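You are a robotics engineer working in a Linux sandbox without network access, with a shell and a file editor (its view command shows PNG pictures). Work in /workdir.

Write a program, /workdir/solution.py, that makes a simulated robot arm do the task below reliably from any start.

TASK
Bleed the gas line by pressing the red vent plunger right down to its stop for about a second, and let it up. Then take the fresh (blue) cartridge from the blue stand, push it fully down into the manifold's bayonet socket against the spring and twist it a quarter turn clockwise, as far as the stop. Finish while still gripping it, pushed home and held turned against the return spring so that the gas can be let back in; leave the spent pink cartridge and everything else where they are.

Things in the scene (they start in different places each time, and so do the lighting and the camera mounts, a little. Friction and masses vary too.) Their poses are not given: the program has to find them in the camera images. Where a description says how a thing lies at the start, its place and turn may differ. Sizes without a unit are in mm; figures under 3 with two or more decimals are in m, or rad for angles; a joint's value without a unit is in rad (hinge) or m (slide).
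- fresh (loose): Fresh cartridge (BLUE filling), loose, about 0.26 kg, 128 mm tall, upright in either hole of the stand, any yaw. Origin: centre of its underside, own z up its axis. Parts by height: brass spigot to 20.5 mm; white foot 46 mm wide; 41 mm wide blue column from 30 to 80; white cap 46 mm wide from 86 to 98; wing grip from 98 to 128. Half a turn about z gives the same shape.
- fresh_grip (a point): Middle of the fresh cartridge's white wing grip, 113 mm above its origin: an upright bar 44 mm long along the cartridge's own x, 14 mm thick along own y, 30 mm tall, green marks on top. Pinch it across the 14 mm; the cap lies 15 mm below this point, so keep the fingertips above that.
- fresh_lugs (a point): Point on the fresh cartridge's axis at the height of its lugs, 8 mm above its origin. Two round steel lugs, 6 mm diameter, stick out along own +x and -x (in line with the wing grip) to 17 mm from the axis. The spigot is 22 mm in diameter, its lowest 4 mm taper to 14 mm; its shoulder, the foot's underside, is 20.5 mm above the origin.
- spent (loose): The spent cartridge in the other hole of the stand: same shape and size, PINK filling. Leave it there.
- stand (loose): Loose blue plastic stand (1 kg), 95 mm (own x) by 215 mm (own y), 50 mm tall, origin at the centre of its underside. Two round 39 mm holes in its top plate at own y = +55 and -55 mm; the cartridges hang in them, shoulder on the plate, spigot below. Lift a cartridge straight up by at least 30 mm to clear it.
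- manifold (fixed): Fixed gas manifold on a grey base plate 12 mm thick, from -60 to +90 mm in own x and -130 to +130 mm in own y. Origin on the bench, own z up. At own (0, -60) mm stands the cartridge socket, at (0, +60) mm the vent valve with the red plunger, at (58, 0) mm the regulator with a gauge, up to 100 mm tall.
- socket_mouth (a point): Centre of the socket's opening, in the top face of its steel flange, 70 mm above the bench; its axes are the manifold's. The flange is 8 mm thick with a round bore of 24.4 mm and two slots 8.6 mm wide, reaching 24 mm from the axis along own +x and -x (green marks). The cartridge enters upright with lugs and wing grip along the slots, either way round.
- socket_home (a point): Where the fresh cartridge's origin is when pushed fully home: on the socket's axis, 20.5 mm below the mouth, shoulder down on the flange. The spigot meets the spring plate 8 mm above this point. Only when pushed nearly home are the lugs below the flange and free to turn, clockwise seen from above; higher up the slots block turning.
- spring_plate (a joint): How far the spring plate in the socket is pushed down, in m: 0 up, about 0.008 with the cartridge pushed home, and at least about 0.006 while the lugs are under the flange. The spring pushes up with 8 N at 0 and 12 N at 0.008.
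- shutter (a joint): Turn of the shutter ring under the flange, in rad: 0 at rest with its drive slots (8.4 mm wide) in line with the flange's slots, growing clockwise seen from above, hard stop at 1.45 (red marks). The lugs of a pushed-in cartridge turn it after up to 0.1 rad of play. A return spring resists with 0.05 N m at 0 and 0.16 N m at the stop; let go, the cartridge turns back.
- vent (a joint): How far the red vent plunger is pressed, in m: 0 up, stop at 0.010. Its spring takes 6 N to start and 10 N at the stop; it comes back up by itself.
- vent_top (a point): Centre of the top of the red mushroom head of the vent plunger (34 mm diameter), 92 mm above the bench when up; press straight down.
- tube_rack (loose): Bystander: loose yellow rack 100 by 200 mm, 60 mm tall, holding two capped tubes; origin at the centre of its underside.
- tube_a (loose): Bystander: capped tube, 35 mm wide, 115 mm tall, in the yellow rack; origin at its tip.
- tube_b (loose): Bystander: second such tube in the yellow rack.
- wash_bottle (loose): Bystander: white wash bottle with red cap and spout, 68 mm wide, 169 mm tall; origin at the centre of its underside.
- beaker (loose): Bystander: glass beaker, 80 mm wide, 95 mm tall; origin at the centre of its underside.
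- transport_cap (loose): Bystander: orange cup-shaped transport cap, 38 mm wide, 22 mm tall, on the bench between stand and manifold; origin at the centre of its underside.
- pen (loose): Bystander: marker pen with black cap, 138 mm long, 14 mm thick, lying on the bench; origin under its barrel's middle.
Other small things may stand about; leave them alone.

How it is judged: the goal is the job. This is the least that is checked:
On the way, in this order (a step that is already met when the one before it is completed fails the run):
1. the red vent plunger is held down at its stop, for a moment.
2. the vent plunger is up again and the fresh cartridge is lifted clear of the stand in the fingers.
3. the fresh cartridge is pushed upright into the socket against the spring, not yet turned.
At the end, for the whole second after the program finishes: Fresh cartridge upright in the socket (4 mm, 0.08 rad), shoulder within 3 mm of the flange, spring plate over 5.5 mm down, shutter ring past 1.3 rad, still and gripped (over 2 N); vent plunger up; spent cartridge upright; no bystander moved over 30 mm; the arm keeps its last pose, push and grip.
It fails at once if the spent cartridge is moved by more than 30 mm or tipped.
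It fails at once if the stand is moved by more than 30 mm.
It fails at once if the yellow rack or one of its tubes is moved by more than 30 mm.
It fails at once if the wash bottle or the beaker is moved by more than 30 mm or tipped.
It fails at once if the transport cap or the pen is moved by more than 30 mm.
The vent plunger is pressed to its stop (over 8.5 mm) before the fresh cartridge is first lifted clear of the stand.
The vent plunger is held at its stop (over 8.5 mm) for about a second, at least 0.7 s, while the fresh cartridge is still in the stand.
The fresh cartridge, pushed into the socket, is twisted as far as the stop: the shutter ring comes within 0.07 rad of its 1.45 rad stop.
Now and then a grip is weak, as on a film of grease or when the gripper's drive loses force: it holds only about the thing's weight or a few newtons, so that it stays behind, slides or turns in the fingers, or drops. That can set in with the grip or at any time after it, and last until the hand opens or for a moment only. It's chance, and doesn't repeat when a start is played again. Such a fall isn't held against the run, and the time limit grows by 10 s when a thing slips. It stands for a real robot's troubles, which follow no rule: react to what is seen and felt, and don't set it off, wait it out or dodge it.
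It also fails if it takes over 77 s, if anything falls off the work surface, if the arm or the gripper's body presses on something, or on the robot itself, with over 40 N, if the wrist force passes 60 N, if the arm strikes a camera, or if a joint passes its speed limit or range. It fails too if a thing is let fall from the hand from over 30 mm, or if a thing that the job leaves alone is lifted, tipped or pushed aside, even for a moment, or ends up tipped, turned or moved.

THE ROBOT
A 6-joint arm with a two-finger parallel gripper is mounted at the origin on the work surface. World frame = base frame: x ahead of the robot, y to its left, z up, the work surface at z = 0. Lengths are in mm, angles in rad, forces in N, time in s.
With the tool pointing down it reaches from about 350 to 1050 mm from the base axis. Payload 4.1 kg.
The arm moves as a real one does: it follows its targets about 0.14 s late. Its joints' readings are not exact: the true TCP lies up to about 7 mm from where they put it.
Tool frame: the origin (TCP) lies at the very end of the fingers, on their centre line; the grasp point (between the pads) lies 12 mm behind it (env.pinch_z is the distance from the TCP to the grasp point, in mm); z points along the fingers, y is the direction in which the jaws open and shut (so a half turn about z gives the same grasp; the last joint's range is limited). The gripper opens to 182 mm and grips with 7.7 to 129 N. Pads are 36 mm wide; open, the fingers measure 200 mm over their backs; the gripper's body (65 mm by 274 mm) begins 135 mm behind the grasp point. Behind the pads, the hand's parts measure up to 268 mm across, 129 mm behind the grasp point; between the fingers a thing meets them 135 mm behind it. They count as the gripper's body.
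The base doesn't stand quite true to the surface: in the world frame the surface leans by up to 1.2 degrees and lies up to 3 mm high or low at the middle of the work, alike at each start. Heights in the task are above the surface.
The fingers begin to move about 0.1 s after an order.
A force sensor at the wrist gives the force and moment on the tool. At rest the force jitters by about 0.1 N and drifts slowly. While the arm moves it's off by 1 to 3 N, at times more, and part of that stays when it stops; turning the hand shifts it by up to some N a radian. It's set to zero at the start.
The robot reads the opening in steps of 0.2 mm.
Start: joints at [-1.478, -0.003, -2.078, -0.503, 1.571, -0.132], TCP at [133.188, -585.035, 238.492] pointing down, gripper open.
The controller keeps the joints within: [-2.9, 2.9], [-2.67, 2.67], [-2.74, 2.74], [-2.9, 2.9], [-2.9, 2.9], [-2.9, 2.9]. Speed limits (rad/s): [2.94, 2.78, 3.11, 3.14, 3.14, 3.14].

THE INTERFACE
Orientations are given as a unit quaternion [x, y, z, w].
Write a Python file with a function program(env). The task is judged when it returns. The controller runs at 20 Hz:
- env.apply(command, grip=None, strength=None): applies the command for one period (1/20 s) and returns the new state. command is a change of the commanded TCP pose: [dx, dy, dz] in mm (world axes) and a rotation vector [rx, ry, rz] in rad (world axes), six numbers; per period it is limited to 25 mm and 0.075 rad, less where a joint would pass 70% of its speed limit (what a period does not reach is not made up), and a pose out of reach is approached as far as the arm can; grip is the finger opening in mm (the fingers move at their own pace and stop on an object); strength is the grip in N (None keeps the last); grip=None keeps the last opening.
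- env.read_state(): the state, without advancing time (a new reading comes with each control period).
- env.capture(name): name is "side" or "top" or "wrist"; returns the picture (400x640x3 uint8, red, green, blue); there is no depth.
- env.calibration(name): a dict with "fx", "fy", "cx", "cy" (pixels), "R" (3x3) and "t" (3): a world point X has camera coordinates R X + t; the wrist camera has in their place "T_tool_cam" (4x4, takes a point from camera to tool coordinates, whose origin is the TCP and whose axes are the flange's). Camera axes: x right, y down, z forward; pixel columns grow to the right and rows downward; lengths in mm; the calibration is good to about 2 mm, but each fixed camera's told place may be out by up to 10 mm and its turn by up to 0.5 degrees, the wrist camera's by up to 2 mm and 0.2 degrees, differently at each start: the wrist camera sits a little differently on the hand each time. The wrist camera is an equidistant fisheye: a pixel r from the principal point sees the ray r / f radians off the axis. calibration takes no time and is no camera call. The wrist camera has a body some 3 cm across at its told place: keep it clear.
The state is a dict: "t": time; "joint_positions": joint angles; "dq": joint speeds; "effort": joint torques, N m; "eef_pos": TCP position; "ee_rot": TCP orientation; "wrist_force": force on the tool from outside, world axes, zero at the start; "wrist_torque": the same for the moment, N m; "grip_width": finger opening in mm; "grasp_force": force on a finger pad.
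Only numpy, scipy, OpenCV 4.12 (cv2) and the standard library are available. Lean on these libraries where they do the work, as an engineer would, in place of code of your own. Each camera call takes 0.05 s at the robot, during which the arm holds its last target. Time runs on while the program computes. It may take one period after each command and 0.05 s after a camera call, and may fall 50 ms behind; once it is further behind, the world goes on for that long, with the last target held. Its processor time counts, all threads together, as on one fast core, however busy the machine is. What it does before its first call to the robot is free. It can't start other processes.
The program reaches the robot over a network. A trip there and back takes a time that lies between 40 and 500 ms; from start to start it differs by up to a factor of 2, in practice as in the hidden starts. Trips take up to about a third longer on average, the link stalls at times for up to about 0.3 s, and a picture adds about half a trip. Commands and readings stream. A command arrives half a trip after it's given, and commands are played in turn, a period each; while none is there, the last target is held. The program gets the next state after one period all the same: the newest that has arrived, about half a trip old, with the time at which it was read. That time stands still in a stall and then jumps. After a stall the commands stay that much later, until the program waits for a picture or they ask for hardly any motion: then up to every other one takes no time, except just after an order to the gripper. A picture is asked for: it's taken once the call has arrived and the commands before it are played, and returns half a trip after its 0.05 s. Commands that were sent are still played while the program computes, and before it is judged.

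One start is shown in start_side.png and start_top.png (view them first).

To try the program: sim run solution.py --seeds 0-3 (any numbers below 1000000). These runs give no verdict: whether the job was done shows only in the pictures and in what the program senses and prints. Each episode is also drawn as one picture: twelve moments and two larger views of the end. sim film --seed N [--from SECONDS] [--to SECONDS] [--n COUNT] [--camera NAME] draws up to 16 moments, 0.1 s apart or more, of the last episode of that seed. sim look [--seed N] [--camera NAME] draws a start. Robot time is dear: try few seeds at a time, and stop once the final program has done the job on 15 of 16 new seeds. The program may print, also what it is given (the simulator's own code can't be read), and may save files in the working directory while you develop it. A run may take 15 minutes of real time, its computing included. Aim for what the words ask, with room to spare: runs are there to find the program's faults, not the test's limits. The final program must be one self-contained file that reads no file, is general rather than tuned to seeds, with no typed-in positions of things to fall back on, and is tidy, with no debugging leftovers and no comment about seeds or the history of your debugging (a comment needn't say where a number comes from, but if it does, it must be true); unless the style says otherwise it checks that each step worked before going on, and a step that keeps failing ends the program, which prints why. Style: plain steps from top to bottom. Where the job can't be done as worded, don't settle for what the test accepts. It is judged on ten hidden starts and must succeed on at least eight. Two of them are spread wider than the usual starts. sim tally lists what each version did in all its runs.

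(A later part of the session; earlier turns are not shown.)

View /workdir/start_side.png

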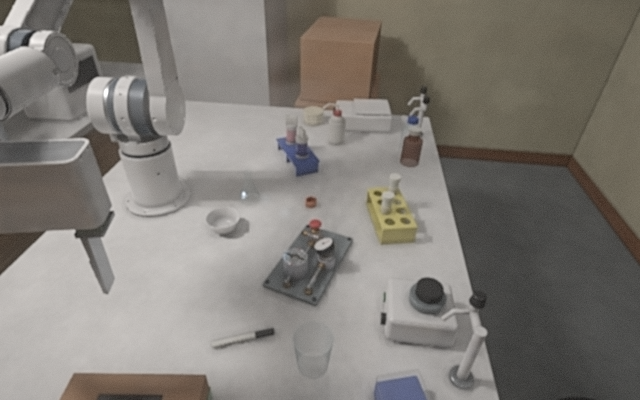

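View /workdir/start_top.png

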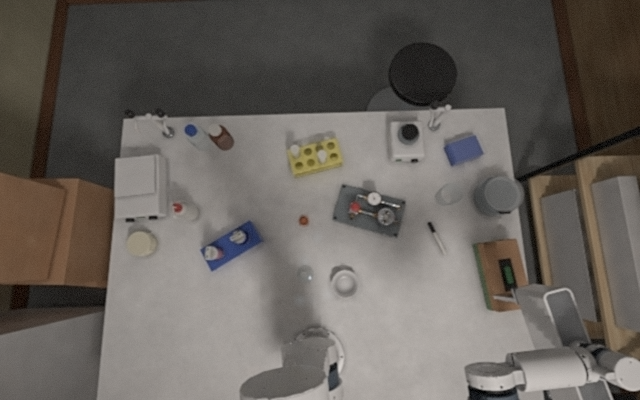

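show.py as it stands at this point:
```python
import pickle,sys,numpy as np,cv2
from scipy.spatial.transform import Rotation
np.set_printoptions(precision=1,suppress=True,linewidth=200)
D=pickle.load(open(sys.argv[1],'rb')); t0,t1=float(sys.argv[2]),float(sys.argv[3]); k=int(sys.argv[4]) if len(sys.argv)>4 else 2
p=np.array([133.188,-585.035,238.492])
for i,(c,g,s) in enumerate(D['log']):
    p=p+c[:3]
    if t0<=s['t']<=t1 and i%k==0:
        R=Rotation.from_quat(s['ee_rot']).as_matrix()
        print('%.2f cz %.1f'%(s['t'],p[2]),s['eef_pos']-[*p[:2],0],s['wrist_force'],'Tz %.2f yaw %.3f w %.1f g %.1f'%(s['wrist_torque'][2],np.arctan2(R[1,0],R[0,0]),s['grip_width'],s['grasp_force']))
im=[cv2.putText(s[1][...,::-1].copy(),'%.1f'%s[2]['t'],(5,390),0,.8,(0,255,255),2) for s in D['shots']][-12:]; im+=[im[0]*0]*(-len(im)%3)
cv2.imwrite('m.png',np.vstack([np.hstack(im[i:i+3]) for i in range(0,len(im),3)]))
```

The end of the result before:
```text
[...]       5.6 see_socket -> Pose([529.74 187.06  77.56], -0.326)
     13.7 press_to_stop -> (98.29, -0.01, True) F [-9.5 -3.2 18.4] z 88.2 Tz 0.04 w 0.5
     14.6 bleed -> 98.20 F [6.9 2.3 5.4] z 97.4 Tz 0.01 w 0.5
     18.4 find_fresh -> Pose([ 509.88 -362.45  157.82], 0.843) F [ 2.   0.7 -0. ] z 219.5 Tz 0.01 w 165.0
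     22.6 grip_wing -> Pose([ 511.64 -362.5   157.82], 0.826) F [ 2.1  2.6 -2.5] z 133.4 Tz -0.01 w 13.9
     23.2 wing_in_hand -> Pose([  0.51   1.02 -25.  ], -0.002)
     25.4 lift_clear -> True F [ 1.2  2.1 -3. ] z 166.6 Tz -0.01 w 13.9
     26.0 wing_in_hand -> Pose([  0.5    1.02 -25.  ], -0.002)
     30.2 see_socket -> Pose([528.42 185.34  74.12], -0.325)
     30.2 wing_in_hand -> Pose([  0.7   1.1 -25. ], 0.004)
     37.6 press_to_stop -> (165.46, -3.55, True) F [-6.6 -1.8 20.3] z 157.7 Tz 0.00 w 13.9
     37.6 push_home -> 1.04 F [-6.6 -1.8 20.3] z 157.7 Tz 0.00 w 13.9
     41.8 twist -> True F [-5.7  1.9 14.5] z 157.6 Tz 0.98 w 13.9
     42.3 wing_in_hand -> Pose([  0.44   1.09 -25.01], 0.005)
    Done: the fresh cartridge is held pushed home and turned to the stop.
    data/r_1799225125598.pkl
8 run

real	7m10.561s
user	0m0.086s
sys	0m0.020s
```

```bash
cd /workdir; echo s4; python3 show.py data/r_1799224909921.pkl 37.5 44 3; echo s8; python3 show.py data/r_1799225136596.pkl 36.5 50.5 3; echo s7; python3 show.py data/r_1799224945701.pkl 17 23 3
```

```text
s4
37.62 cz 157.5 [  0.8   0.1 158.8] [-3.1 -2.7 11.4] Tz 0.04 yaw -0.294 w 13.9 g 49.9
37.77 cz 157.5 [  0.8   0.1 158.8] [-3.1 -2.5 10.9] Tz 0.05 yaw -0.294 w 13.9 g 49.9
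37.92 cz 157.4 [  0.8   0.1 158.8] [-3.5 -2.6 10.6] Tz 0.06 yaw -0.294 w 13.9 g 49.9
38.06 cz 157.2 [  0.8   0.1 158.8] [-3.6 -2.8 10. ] Tz 0.05 yaw -0.294 w 13.9 g 49.9
38.21 cz 157.0 [  1.    0.2 158.7] [-6.2 -3.  16. ] Tz 0.07 yaw -0.294 w 13.9 g 50.0
38.37 cz 157.0 [  1.2   0.3 158.7] [-7.8 -3.5 19.2] Tz 0.06 yaw -0.294 w 13.9 g 50.0
38.52 cz 157.0 [  1.3   0.3 158.7] [-7.3 -3.3 18.5] Tz 0.06 yaw -0.294 w 13.9 g 50.0
38.67 cz 157.0 [  1.3   0.3 158.8] [-7.7 -3.6 19.6] Tz 0.06 yaw -0.294 w 13.9 g 50.0
38.81 cz 157.0 [  1.3   0.3 158.7] [-7.6 -3.5 19.3] Tz 0.08 yaw -0.294 w 13.9 g 50.0
38.95 cz 157.0 [  1.3   0.3 158.7] [-9.3 -3.2 20.5] Tz 0.15 yaw -0.349 w 13.9 g 50.0
39.09 cz 157.0 [  1.3   0.3 158.8] [-9.2 -4.7 21.8] Tz 0.20 yaw -0.412 w 13.9 g 50.1
39.27 cz 157.0 [  1.3   0.2 158.8] [-11.5  -5.3  23.7] Tz 0.24 yaw -0.509 w 13.9 g 50.2
39.42 cz 157.0 [  1.3   0.2 158.8] [-10.8  -6.7  24.7] Tz 0.23 yaw -0.598 w 13.9 g 50.2
39.57 cz 157.0 [  1.3   0.2 158.8] [-11.8  -6.8  26.3] Tz 0.26 yaw -0.688 w 13.9 g 50.3
39.72 cz 157.0 [  1.3   0.3 158.8] [-12.8  -6.6  29.2] Tz 0.28 yaw -0.778 w 13.9 g 50.4
39.86 cz 157.0 [  1.4   0.3 158.8] [-14.8  -5.4  32.1] Tz 0.29 yaw -0.863 w 13.9 g 50.6
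40.02 cz 157.0 [  1.4   0.3 158.8] [-13.4  -5.4  30.1] Tz 0.28 yaw -0.958 w 13.9 g 50.5
40.17 cz 157.0 [  1.4   0.3 158.9] [-14.8  -5.3  32.7] Tz 0.30 yaw -1.048 w 13.9 g 50.7
40.31 cz 157.0 [  1.4   0.3 158.9] [-16.4  -4.9  36.4] Tz 0.32 yaw -1.133 w 13.9 g 50.8
40.47 cz 157.0 [  1.4   0.3 158.9] [-17.5  -5.6  38.4] Tz 0.35 yaw -1.211 w 14.0 g 51.0
40.62 cz 157.0 [  1.4   0.3 158.9] [-15.3  -3.8  35.7] Tz 0.32 yaw -1.290 w 14.0 g 50.8
40.77 cz 157.0 [  1.4   0.3 158.9] [-16.4  -3.7  38.9] Tz 0.34 yaw -1.378 w 14.0 g 51.0
40.92 cz 157.0 [  1.5   0.4 159. ] [-18.1  -4.   41.8] Tz 0.36 yaw -1.468 w 14.0 g 51.2
41.07 cz 157.0 [  1.5   0.4 159. ] [-16.7  -2.4  39.3] Tz 0.34 yaw -1.558 w 14.0 g 50.9
41.22 cz 157.0 [  1.5   0.4 159. ] [-17.8  -3.5  42.8] Tz 0.37 yaw -1.648 w 14.2 g 51.1
41.37 cz 157.0 [  1.5   0.4 159. ] [-15.9  -2.5  41.3] Tz 0.35 yaw -1.731 w 14.2 g 50.8
41.52 cz 157.0 [  1.5   0.4 159. ] [-16.7  -2.5  42.2] Tz 0.37 yaw -1.768 w 14.2 g 50.8
41.66 cz 157.0 [  1.5   0.4 159. ] [-17.1  -2.6  43.1] Tz 0.39 yaw -1.788 w 14.2 g 50.8
41.81 cz 157.0 [  1.5   0.4 159. ] [-17.4  -2.5  43.2] Tz 0.38 yaw -1.806 w 14.2 g 50.8
41.97 cz 157.0 [  1.5   0.4 159. ] [-17.6  -2.8  44.1] Tz 0.39 yaw -1.825 w 14.2 g 50.8
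42.12 cz 157.0 [  1.5   0.4 159. ] [-18.1  -3.4  44.5] Tz 0.39 yaw -1.843 w 14.2 g 50.8
42.27 cz 157.0 [  1.5   0.3 159. ] [-17.8  -3.6  44.6] Tz 0.56 yaw -1.861 w 14.2 g 50.8
42.40 cz 157.0 [  1.5   0.4 159. ] [-15.6  -1.7  41.6] Tz 0.69 yaw -1.876 w 14.2 g 50.5
42.57 cz 157.0 [  1.5   0.4 159. ] [-15.1  -1.9  41.9] Tz 0.93 yaw -1.895 w 14.2 g 50.4
42.72 cz 157.0 [  1.5   0.4 159. ] [-14.5  -1.9  42.4] Tz 1.03 yaw -1.908 w 14.2 g 50.5
42.87 cz 157.0 [  1.5   0.4 159. ] [-14.6  -2.   42.4] Tz 1.03 yaw -1.911 w 14.2 g 50.5
43.02 cz 157.0 [  1.5   0.4 159. ] [-15.   -1.9  42.5] Tz 1.03 yaw -1.911 w 14.2 g 50.5
s8
36.57 cz 156.1 [  0.6   0.4 157.3] [-1.1  8.6 12.4] Tz -0.08 yaw 0.205 w 13.9 g 50.1
36.73 cz 156.0 [  0.7   0.4 157.2] [-3.2  8.2 15.6] Tz -0.07 yaw 0.205 w 13.9 g 50.1
36.86 cz 156.0 [  0.7   0.4 157.2] [-4.8  8.2 17.9] Tz -0.07 yaw 0.205 w 13.9 g 50.1
37.02 cz 156.0 [  0.7   0.4 157.2] [-5.   8.2 18.1] Tz -0.08 yaw 0.205 w 13.9 g 50.1
37.17 cz 156.0 [  0.7   0.4 157.2] [-5.1  8.1 18.1] Tz -0.07 yaw 0.205 w 13.9 g 50.1
37.33 cz 156.0 [  0.7   0.4 157.2] [-2.2  9.1 15. ] Tz -0.01 yaw 0.189 w 13.9 g 50.2
37.47 cz 156.0 [  0.8   0.5 157.2] [ 1.  10.4 12.4] Tz 0.03 yaw 0.122 w 13.9 g 50.3
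37.62 cz 156.0 [  0.7   0.6 157.2] [ 0.3 10.  12. ] Tz 0.03 yaw 0.035 w 13.9 g 50.2
37.77 cz 156.0 [  0.7   0.6 157.2] [ 0.7 10.3 11.1] Tz 0.03 yaw -0.055 w 13.9 g 50.2
37.92 cz 156.0 [  0.7   0.7 157.2] [ 0.4 10.3 11.1] Tz 0.04 yaw -0.145 w 13.9 g 50.2
38.07 cz 156.0 [  0.7   0.7 157.2] [ 0.7 10.8 11.7] Tz 0.04 yaw -0.235 w 13.9 g 50.2
38.22 cz 156.0 [  0.8   0.7 157.2] [ 0.7  9.7 10.2] Tz 0.04 yaw -0.325 w 13.9 g 50.2
38.37 cz 156.0 [  0.8   0.7 157.2] [ 0.8 10.5 11. ] Tz 0.05 yaw -0.415 w 13.9 g 50.2
38.51 cz 156.0 [  0.8   0.7 157.2] [ 0.5 10.9  9.9] Tz 0.06 yaw -0.500 w 13.9 g 50.2
38.67 cz 156.0 [  0.8   0.6 157.2] [ 0.6  9.6 10.2] Tz 0.07 yaw -0.595 w 13.9 g 50.1
38.83 cz 156.0 [  0.8   0.6 157.2] [ 0.1  9.3 10.3] Tz 0.09 yaw -0.690 w 13.9 g 50.1
38.97 cz 156.0 [  0.7   0.6 157.2] [-0.5  9.3 10.3] Tz 0.10 yaw -0.775 w 13.9 g 50.1
39.12 cz 156.0 [  0.8   0.6 157.2] [-1.   8.7 10. ] Tz 0.12 yaw -0.870 w 13.9 g 50.0
39.27 cz 156.0 [  0.8   0.6 157.2] [-1.2  8.4  9.7] Tz 0.13 yaw -0.955 w 13.9 g 50.0
39.42 cz 156.0 [  0.8   0.6 157.2] [-1.5  8.4  9.1] Tz 0.14 yaw -1.050 w 13.9 g 50.0
39.57 cz 156.0 [  0.8   0.6 157.2] [-1.8  8.3  9.4] Tz 0.15 yaw -1.135 w 13.9 g 50.0
39.72 cz 156.0 [  0.8   0.6 157.2] [-2.6  9.1  9.6] Tz 0.17 yaw -1.224 w 13.9 g 50.0
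39.80 cz 156.0 [  0.8   0.6 157.2] [-3.2  8.6  9.4] Tz 0.17 yaw -1.255 w 13.9 g 50.0
40.02 cz 156.0 [  0.8   0.6 157.2] [-2.6  8.8  9.3] Tz 0.17 yaw -1.289 w 13.9 g 50.0
40.17 cz 156.0 [  0.8   0.6 157.2] [-2.7  8.5  9.6] Tz 0.18 yaw -1.301 w 13.9 g 50.0
40.33 cz 156.0 [  0.8   0.6 157.2] [-3.1  8.3  9.4] Tz 0.18 yaw -1.313 w 13.9 g 50.0
40.47 cz 156.0 [  0.8   0.6 157.2] [-2.9  8.6  9.3] Tz 0.18 yaw -1.329 w 13.9 g 50.0
40.62 cz 156.0 [  0.8   0.6 157.2] [-3.   8.1  9.5] Tz 0.19 yaw -1.347 w 13.9 g 50.0
40.77 cz 156.0 [  0.8   0.6 157.2] [-2.6  8.1  9.3] Tz 0.40 yaw -1.365 w 13.9 g 50.0
40.92 cz 156.0 [  0.8   0.6 157.2] [-2.5  8.1  8.7] Tz 0.61 yaw -1.382 w 13.9 g 50.0
41.07 cz 156.0 [  0.8   0.6 157.2] [-2.5  7.9  9.2] Tz 0.78 yaw -1.396 w 13.9 g 50.0
41.23 cz 156.0 [  0.8   0.6 157.2] [-2.3  7.9  9. ] Tz 0.80 yaw -1.400 w 13.9 g 50.0
41.38 cz 156.0 [  0.8   0.6 157.2] [-2.5  8.   9. ] Tz 0.79 yaw -1.401 w 13.9 g 50.0
41.52 cz 156.0 [  0.8   0.6 157.2] [-2.5  8.   9. ] Tz 0.80 yaw -1.401 w 13.9 g 50.0
41.83 cz 156.0 [  0.8   0.6 157.2] [-2.5  7.9  9. ] Tz 0.79 yaw -1.401 w 13.9 g 50.0
41.98 cz 156.0 [  0.8   0.6 157.2] [-2.3  8.1  9.1] Tz 0.76 yaw -1.401 w 13.9 g 50.0
42.12 cz 156.0 [  0.8   0.6 157.2] [-3.7  8.6  9.6] Tz 0.12 yaw -1.362 w 13.9 g 50.0
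42.27 cz 156.0 [  0.7   0.6 157.2] [-3.7  8.3 10.4] Tz 0.09 yaw -1.275 w 13.9 g 50.0
42.42 cz 156.0 [  0.8   0.6 157.2] [-3.   8.8 10.7] Tz 0.06 yaw -1.146 w 13.9 g 50.0
42.58 cz 156.0 [  0.7   0.6 157.2] [-2.8  8.1 11.4] Tz 0.03 yaw -0.981 w 13.9 g 50.0
42.73 cz 156.0 [  0.8   0.6 157.2] [-1.8  7.7 11.9] Tz 0.01 yaw -0.793 w 13.9 g 50.0
42.77 cz 156.0 [  0.8   0.6 157.2] [-2.1  8.3 12.2] Tz 0.00 yaw -0.737 w 13.9 g 50.0
43.02 cz 156.0 [  0.8   0.6 157.2] [-1.2  8.6 12.5] Tz -0.02 yaw -0.462 w 13.9 g 50.1
43.17 cz 156.0 [  0.8   0.6 157.2] [-1.6  8.1 13.7] Tz -0.03 yaw -0.334 w 13.9 g 50.1
43.33 cz 156.0 [  0.8   0.6 157.2] [-0.2  6.8 12.9] Tz -0.05 yaw -0.165 w 13.9 g 50.1
43.48 cz 156.0 [  0.7   0.5 157.2] [ 0.2  6.2 12.5] Tz -0.06 yaw -0.006 w 13.9 g 50.1
43.62 cz 156.5 [  0.7   0.5 157.2] [ 0.1  7.  13.2] Tz -0.06 yaw 0.102 w 13.9 g 50.1
43.77 cz 158.0 [  0.7   0.5 157.2] [ 0.6  7.4 12.9] Tz -0.06 yaw 0.171 w 13.9 g 50.1
43.93 cz 159.5 [  0.7   0.5 157.2] [-0.5  6.2 13.9] Tz -0.10 yaw 0.195 w 13.9 g 50.1
44.08 cz 161.0 [  0.7   0.5 157.2] [-0.5  6.2 14.5] Tz -0.11 yaw 0.199 w 13.9 g 50.1
44.23 cz 162.5 [  0.8   0.5 157.2] [-0.4  6.3 14. ] Tz -0.11 yaw 0.199 w 13.9 g 50.1
44.38 cz 164.0 [  0.2   0.4 157.4] [7.8 6.5 7.8] Tz -0.08 yaw 0.200 w 13.9 g 50.1
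44.53 cz 165.5 [ -0.5   0.3 158.3] [10.3  5.9  7.3] Tz -0.08 yaw 0.200 w 13.9 g 50.0
44.67 cz 167.0 [ -1.2   0.3 159.1] [13.4  7.2  6.4] Tz -0.10 yaw 0.199 w 13.9 g 50.0
44.83 cz 168.5 [ -1.6   0.3 160.1] [14.6  8.7  5. ] Tz -0.13 yaw 0.200 w 13.9 g 50.1
44.98 cz 170.0 [ -1.5   0.3 161.7] [14.2  8.   4.2] Tz -0.12 yaw 0.200 w 13.9 g 50.1
45.12 cz 171.5 [ -1.6   0.2 163. ] [15.   8.1  3.1] Tz -0.12 yaw 0.199 w 13.9 g 50.1
45.28 cz 173.0 [ -1.6   0.2 164.5] [14.9  7.9  2.6] Tz -0.11 yaw 0.200 w 13.9 g 50.1
45.42 cz 173.5 [ -2.4   0.2 165.1] [15.5  8.1 -4.1] Tz -0.10 yaw 0.200 w 13.9 g 50.1
45.58 cz 173.5 [ -2.8   0.1 166. ] [16.2  9.4 -5.8] Tz -0.14 yaw 0.200 w 13.9 g 50.1
45.73 cz 173.5 [ -4.1  -0.2 166. ] [ 6.8  0.9 -0.8] Tz -0.07 yaw 0.200 w 20.9 g 0.0
45.88 cz 179.5 [ -2.5  -0.  169.2] [7.2 1.2 0.6] Tz -0.07 yaw 0.203 w 22.0 g 0.0
46.02 cz 180.1 [ -0.7   0.1 172.3] [ 7.4  1.2 -0. ] Tz -0.07 yaw 0.204 w 22.0 g 0.0
46.17 cz 178.0 [ -0.7   0.1 176.4] [ 7.5  0.9 -0.4] Tz -0.08 yaw 0.205 w 22.0 g 0.0
46.33 cz 174.7 [  0.7   0.3 181.1] [7.2 1.5 0.4] Tz -0.07 yaw 0.205 w 22.0 g 0.0
46.48 cz 171.1 [  0.7   0.3 181.1] [ 7.2  1.7 -0.1] Tz -0.07 yaw 0.205 w 22.0 g 0.0
46.62 cz 168.2 [  2.3   0.4 180.2] [6.8 1.6 0.5] Tz -0.07 yaw 0.205 w 22.0 g 0.0
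46.77 cz 166.6 [  2.9   0.5 175.7] [7.4 1.5 0.4] Tz -0.07 yaw 0.205 w 22.0 g 0.0
46.92 cz 166.5 [  0.6   0.3 169.6] [ 6.9  1.6 -0.4] Tz -0.07 yaw 0.205 w 22.0 g 0.0
47.07 cz 166.5 [  0.1   0.2 167.2] [7.  1.  0.2] Tz -0.07 yaw 0.205 w 22.0 g 0.0
47.11 cz 166.5 [  0.1   0.2 166.9] [7.  1.5 0.1] Tz -0.07 yaw 0.205 w 22.0 g 0.0
47.38 cz 166.5 [  0.1   0.2 166.7] [ 7.4  1.3 -0. ] Tz -0.07 yaw 0.205 w 22.0 g 0.0
47.53 cz 166.5 [  0.    0.2 166.6] [7.3 1.4 0. ] Tz -0.08 yaw 0.205 w 22.0 g 0.0
47.67 cz 166.5 [  0.    0.2 166.6] [ 9.1  2.9 -1.1] Tz -0.09 yaw 0.205 w 13.9 g 49.8
47.83 cz 166.5 [  0.    0.2 166.6] [ 9.2  3.2 -1.1] Tz -0.09 yaw 0.205 w 13.9 g 49.8
47.97 cz 165.5 [  0.    0.2 166.6] [ 9.1  3.4 -1.3] Tz -0.08 yaw 0.205 w 13.9 g 49.8
48.12 cz 164.4 [  0.3   0.2 166.6] [6.6 2.4 0.8] Tz -0.09 yaw 0.205 w 13.9 g 49.8
48.27 cz 163.5 [  0.7   0.  165.9] [7.1 2.8 5.7] Tz -0.08 yaw 0.205 w 13.9 g 49.8
48.42 cz 162.7 [  0.7   0.  164.9] [7.3 3.  6.2] Tz -0.08 yaw 0.205 w 13.9 g 49.8
48.57 cz 161.9 [  0.7   0.  164.1] [7.  3.  6.6] Tz -0.07 yaw 0.205 w 13.9 g 49.8
48.71 cz 161.2 [  0.8   0.1 163.3] [7.  2.9 7.2] Tz -0.08 yaw 0.205 w 13.9 g 49.8
48.88 cz 160.5 [  0.8   0.1 162.5] [6.5 3.  7.7] Tz -0.07 yaw 0.205 w 13.9 g 49.8
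49.02 cz 159.8 [  0.8   0.1 161.8] [6.6 2.5 7.9] Tz -0.07 yaw 0.205 w 13.9 g 49.8
49.17 cz 159.2 [  0.8   0.1 161.2] [6.4 3.1 8.2] Tz -0.07 yaw 0.205 w 13.9 g 49.8
49.33 cz 158.7 [  0.9   0.1 160.6] [6.  3.2 8.7] Tz -0.07 yaw 0.205 w 13.9 g 49.8
49.48 cz 158.1 [  0.9   0.1 160. ] [6.3 3.4 9. ] Tz -0.08 yaw 0.205 w 13.9 g 49.8
49.63 cz 157.6 [  0.9   0.1 159.4] [6.2 3.4 9.2] Tz -0.08 yaw 0.205 w 13.9 g 49.8
49.77 cz 157.1 [  0.9   0.1 159. ] [6.1 3.5 9.6] Tz -0.07 yaw 0.205 w 13.9 g 49.8
49.92 cz 156.8 [  1.1   0.1 158.7] [ 3.6  3.8 14.7] Tz -0.09 yaw 0.205 w 13.9 g 49.8
50.01 cz 156.7 [  1.3   0.1 158.7] [ 2.1  3.6 17.2] Tz -0.10 yaw 0.205 w 13.9 g 49.8
50.23 cz 156.7 [  1.6   0.2 158.7] [ 0.2  4.  21.5] Tz -0.11 yaw 0.205 w 13.9 g 49.8
50.38 cz 156.7 [  1.6   0.2 158.7] [ 0.   4.  21.9] Tz -0.11 yaw 0.205 w 13.9 g 49.8
s7
17.00 cz 178.3 [  7.2  10.4 184.5] [-4.2 -0.3  0. ] Tz 0.06 yaw 0.736 w 70.0 g 0.0
17.15 cz 177.3 [  5.7   8.7 181.7] [-4.4 -0.7  0.4] Tz 0.06 yaw 0.852 w 70.0 g 0.0
17.30 cz 177.2 [  4.3   7.3 180.1] [-3.8 -0.3  0.6] Tz 0.06 yaw 0.919 w 70.0 g 0.0
17.45 cz 177.2 [  2.5   5.  178.7] [-4.2 -0.6 -0.1] Tz 0.06 yaw 0.938 w 70.0 g 0.0
17.75 cz 176.5 [  0.6   0.7 177.7] [-4.1 -0.2  0.1] Tz 0.05 yaw 0.935 w 70.0 g 0.0
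17.93 cz 166.0 [  0.8   0.3 177.5] [-4.1  0.1 -0.2] Tz 0.06 yaw 0.934 w 70.0 g 0.0
18.07 cz 148.1 [  2.6   0.5 174.7] [-3.8 -0.3  1.7] Tz 0.06 yaw 0.934 w 70.0 g 0.0
18.21 cz 131.8 [  1.8   0.5 158.9] [-3.4 -0.5  0.4] Tz 0.06 yaw 0.934 w 70.0 g 0.0
18.37 cz 125.2 [  0.4   0.2 139.1] [-5.   0.2 -0.6] Tz 0.05 yaw 0.933 w 70.0 g 0.0
18.52 cz 126.0 [ -0.8   0.  127.2] [-4.  -0.3 -0.6] Tz 0.06 yaw 0.933 w 70.0 g 0.0
18.66 cz 128.2 [ -0.4   0.1 125.7] [-4.2 -0.4  0.3] Tz 0.06 yaw 0.933 w 70.0 g 0.0
18.82 cz 131.2 [ -0.4   0.1 125.7] [-4.3 -0.4 -0.2] Tz 0.06 yaw 0.933 w 70.0 g 0.0
18.97 cz 134.2 [ -2.   -0.  126.9] [-4.2 -0.8 -0.1] Tz 0.06 yaw 0.932 w 70.0 g 0.0
19.12 cz 136.4 [ -3.4  -0.1 129.7] [-3.8 -0.4 -0.7] Tz 0.06 yaw 0.931 w 70.0 g 0.0
19.27 cz 137.2 [ -1.    0.  134.7] [-4.3 -0.4  0.6] Tz 0.07 yaw 0.931 w 70.0 g 0.0
19.42 cz 137.2 [ -0.2   0.1 136.8] [-4.4 -0.4 -0. ] Tz 0.06 yaw 0.931 w 70.0 g 0.0
19.57 cz 137.2 [ -0.2   0.1 137. ] [-4.2 -0.3 -0.3] Tz 0.05 yaw 0.931 w 70.0 g 0.0
19.73 cz 137.2 [ -0.1  -0.4 137.1] [-4.2 -0.3 -0.2] Tz 0.06 yaw 0.931 w 68.2 g 0.0
19.85 cz 137.2 [ -0.   -0.4 137.1] [-4.3 -0.4 -0.2] Tz 0.06 yaw 0.931 w 42.9 g 0.0
20.01 cz 137.2 [ -0.   -0.4 137.2] [-4.5 -0.9 -0.2] Tz 0.06 yaw 0.931 w 13.9 g 50.0
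20.17 cz 137.2 [ -0.   -0.4 137.2] [-4.5 -0.5 -0.1] Tz 0.06 yaw 0.931 w 13.9 g 50.0
20.32 cz 137.2 [ -0.   -0.4 137.2] [-4.4 -0.3 -0.2] Tz 0.06 yaw 0.931 w 13.9 g 50.0
20.47 cz 137.2 [ -0.   -0.4 137.2] [-4.3 -0.4 -0.1] Tz 0.05 yaw 0.931 w 13.9 g 50.0
20.78 cz 138.2 [ -0.   -0.4 137.2] [-4.5 -0.6 -0.2] Tz 0.05 yaw 0.931 w 13.9 g 50.0
20.93 cz 139.7 [ -0.3  -0.4 137.2] [-4.2 -0.3 -2.3] Tz 0.06 yaw 0.931 w 13.9 g 50.0
21.07 cz 141.2 [ -0.3  -0.4 138.7] [-4.4 -0.3 -3.1] Tz 0.06 yaw 0.931 w 13.9 g 50.0
21.23 cz 142.7 [ -0.1  -0.4 140.5] [-4.3 -0.4 -3. ] Tz 0.06 yaw 0.931 w 13.9 g 50.0
21.38 cz 144.2 [ -0.   -0.4 142.1] [-4.2 -0.2 -3.1] Tz 0.06 yaw 0.931 w 13.9 g 50.0
21.53 cz 145.7 [  0.   -0.4 143.6] [-4.3 -0.4 -3.1] Tz 0.06 yaw 0.931 w 13.9 g 50.0
21.67 cz 147.2 [  0.   -0.4 144.9] [-3.9 -0.3 -3. ] Tz 0.05 yaw 0.931 w 13.9 g 50.0
21.83 cz 148.7 [  0.   -0.4 146.6] [-4.3 -0.3 -2.9] Tz 0.06 yaw 0.931 w 13.9 g 50.0
21.98 cz 150.2 [  0.   -0.4 148.1] [-3.9 -0.1 -3.4] Tz 0.06 yaw 0.931 w 13.9 g 50.0
22.02 cz 151.7 [  0.   -0.4 148.5] [-4.4 -0.1 -2.9] Tz 0.05 yaw 0.931 w 13.9 g 50.0
22.28 cz 152.2 [  0.1  -0.4 150.8] [-4.2 -0.6 -3.2] Tz 0.05 yaw 0.931 w 13.9 g 50.0
22.43 cz 154.9 [ -0.    0.1 151.6] [-4.  -0.5 -2.8] Tz 0.05 yaw 0.931 w 13.9 g 50.0
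22.58 cz 161.9 [ -0.3   0.1 152.7] [-4.2 -0.3 -3.3] Tz 0.06 yaw 0.931 w 13.9 g 50.0
22.73 cz 170.1 [ -0.5   0.1 156.8] [-4.1 -0.5 -3.6] Tz 0.05 yaw 0.931 w 13.9 g 50.0
22.88 cz 176.0 [  0.    0.1 165. ] [-4.5  0.4 -2.8] Tz 0.06 yaw 0.931 w 13.9 g 50.0
```

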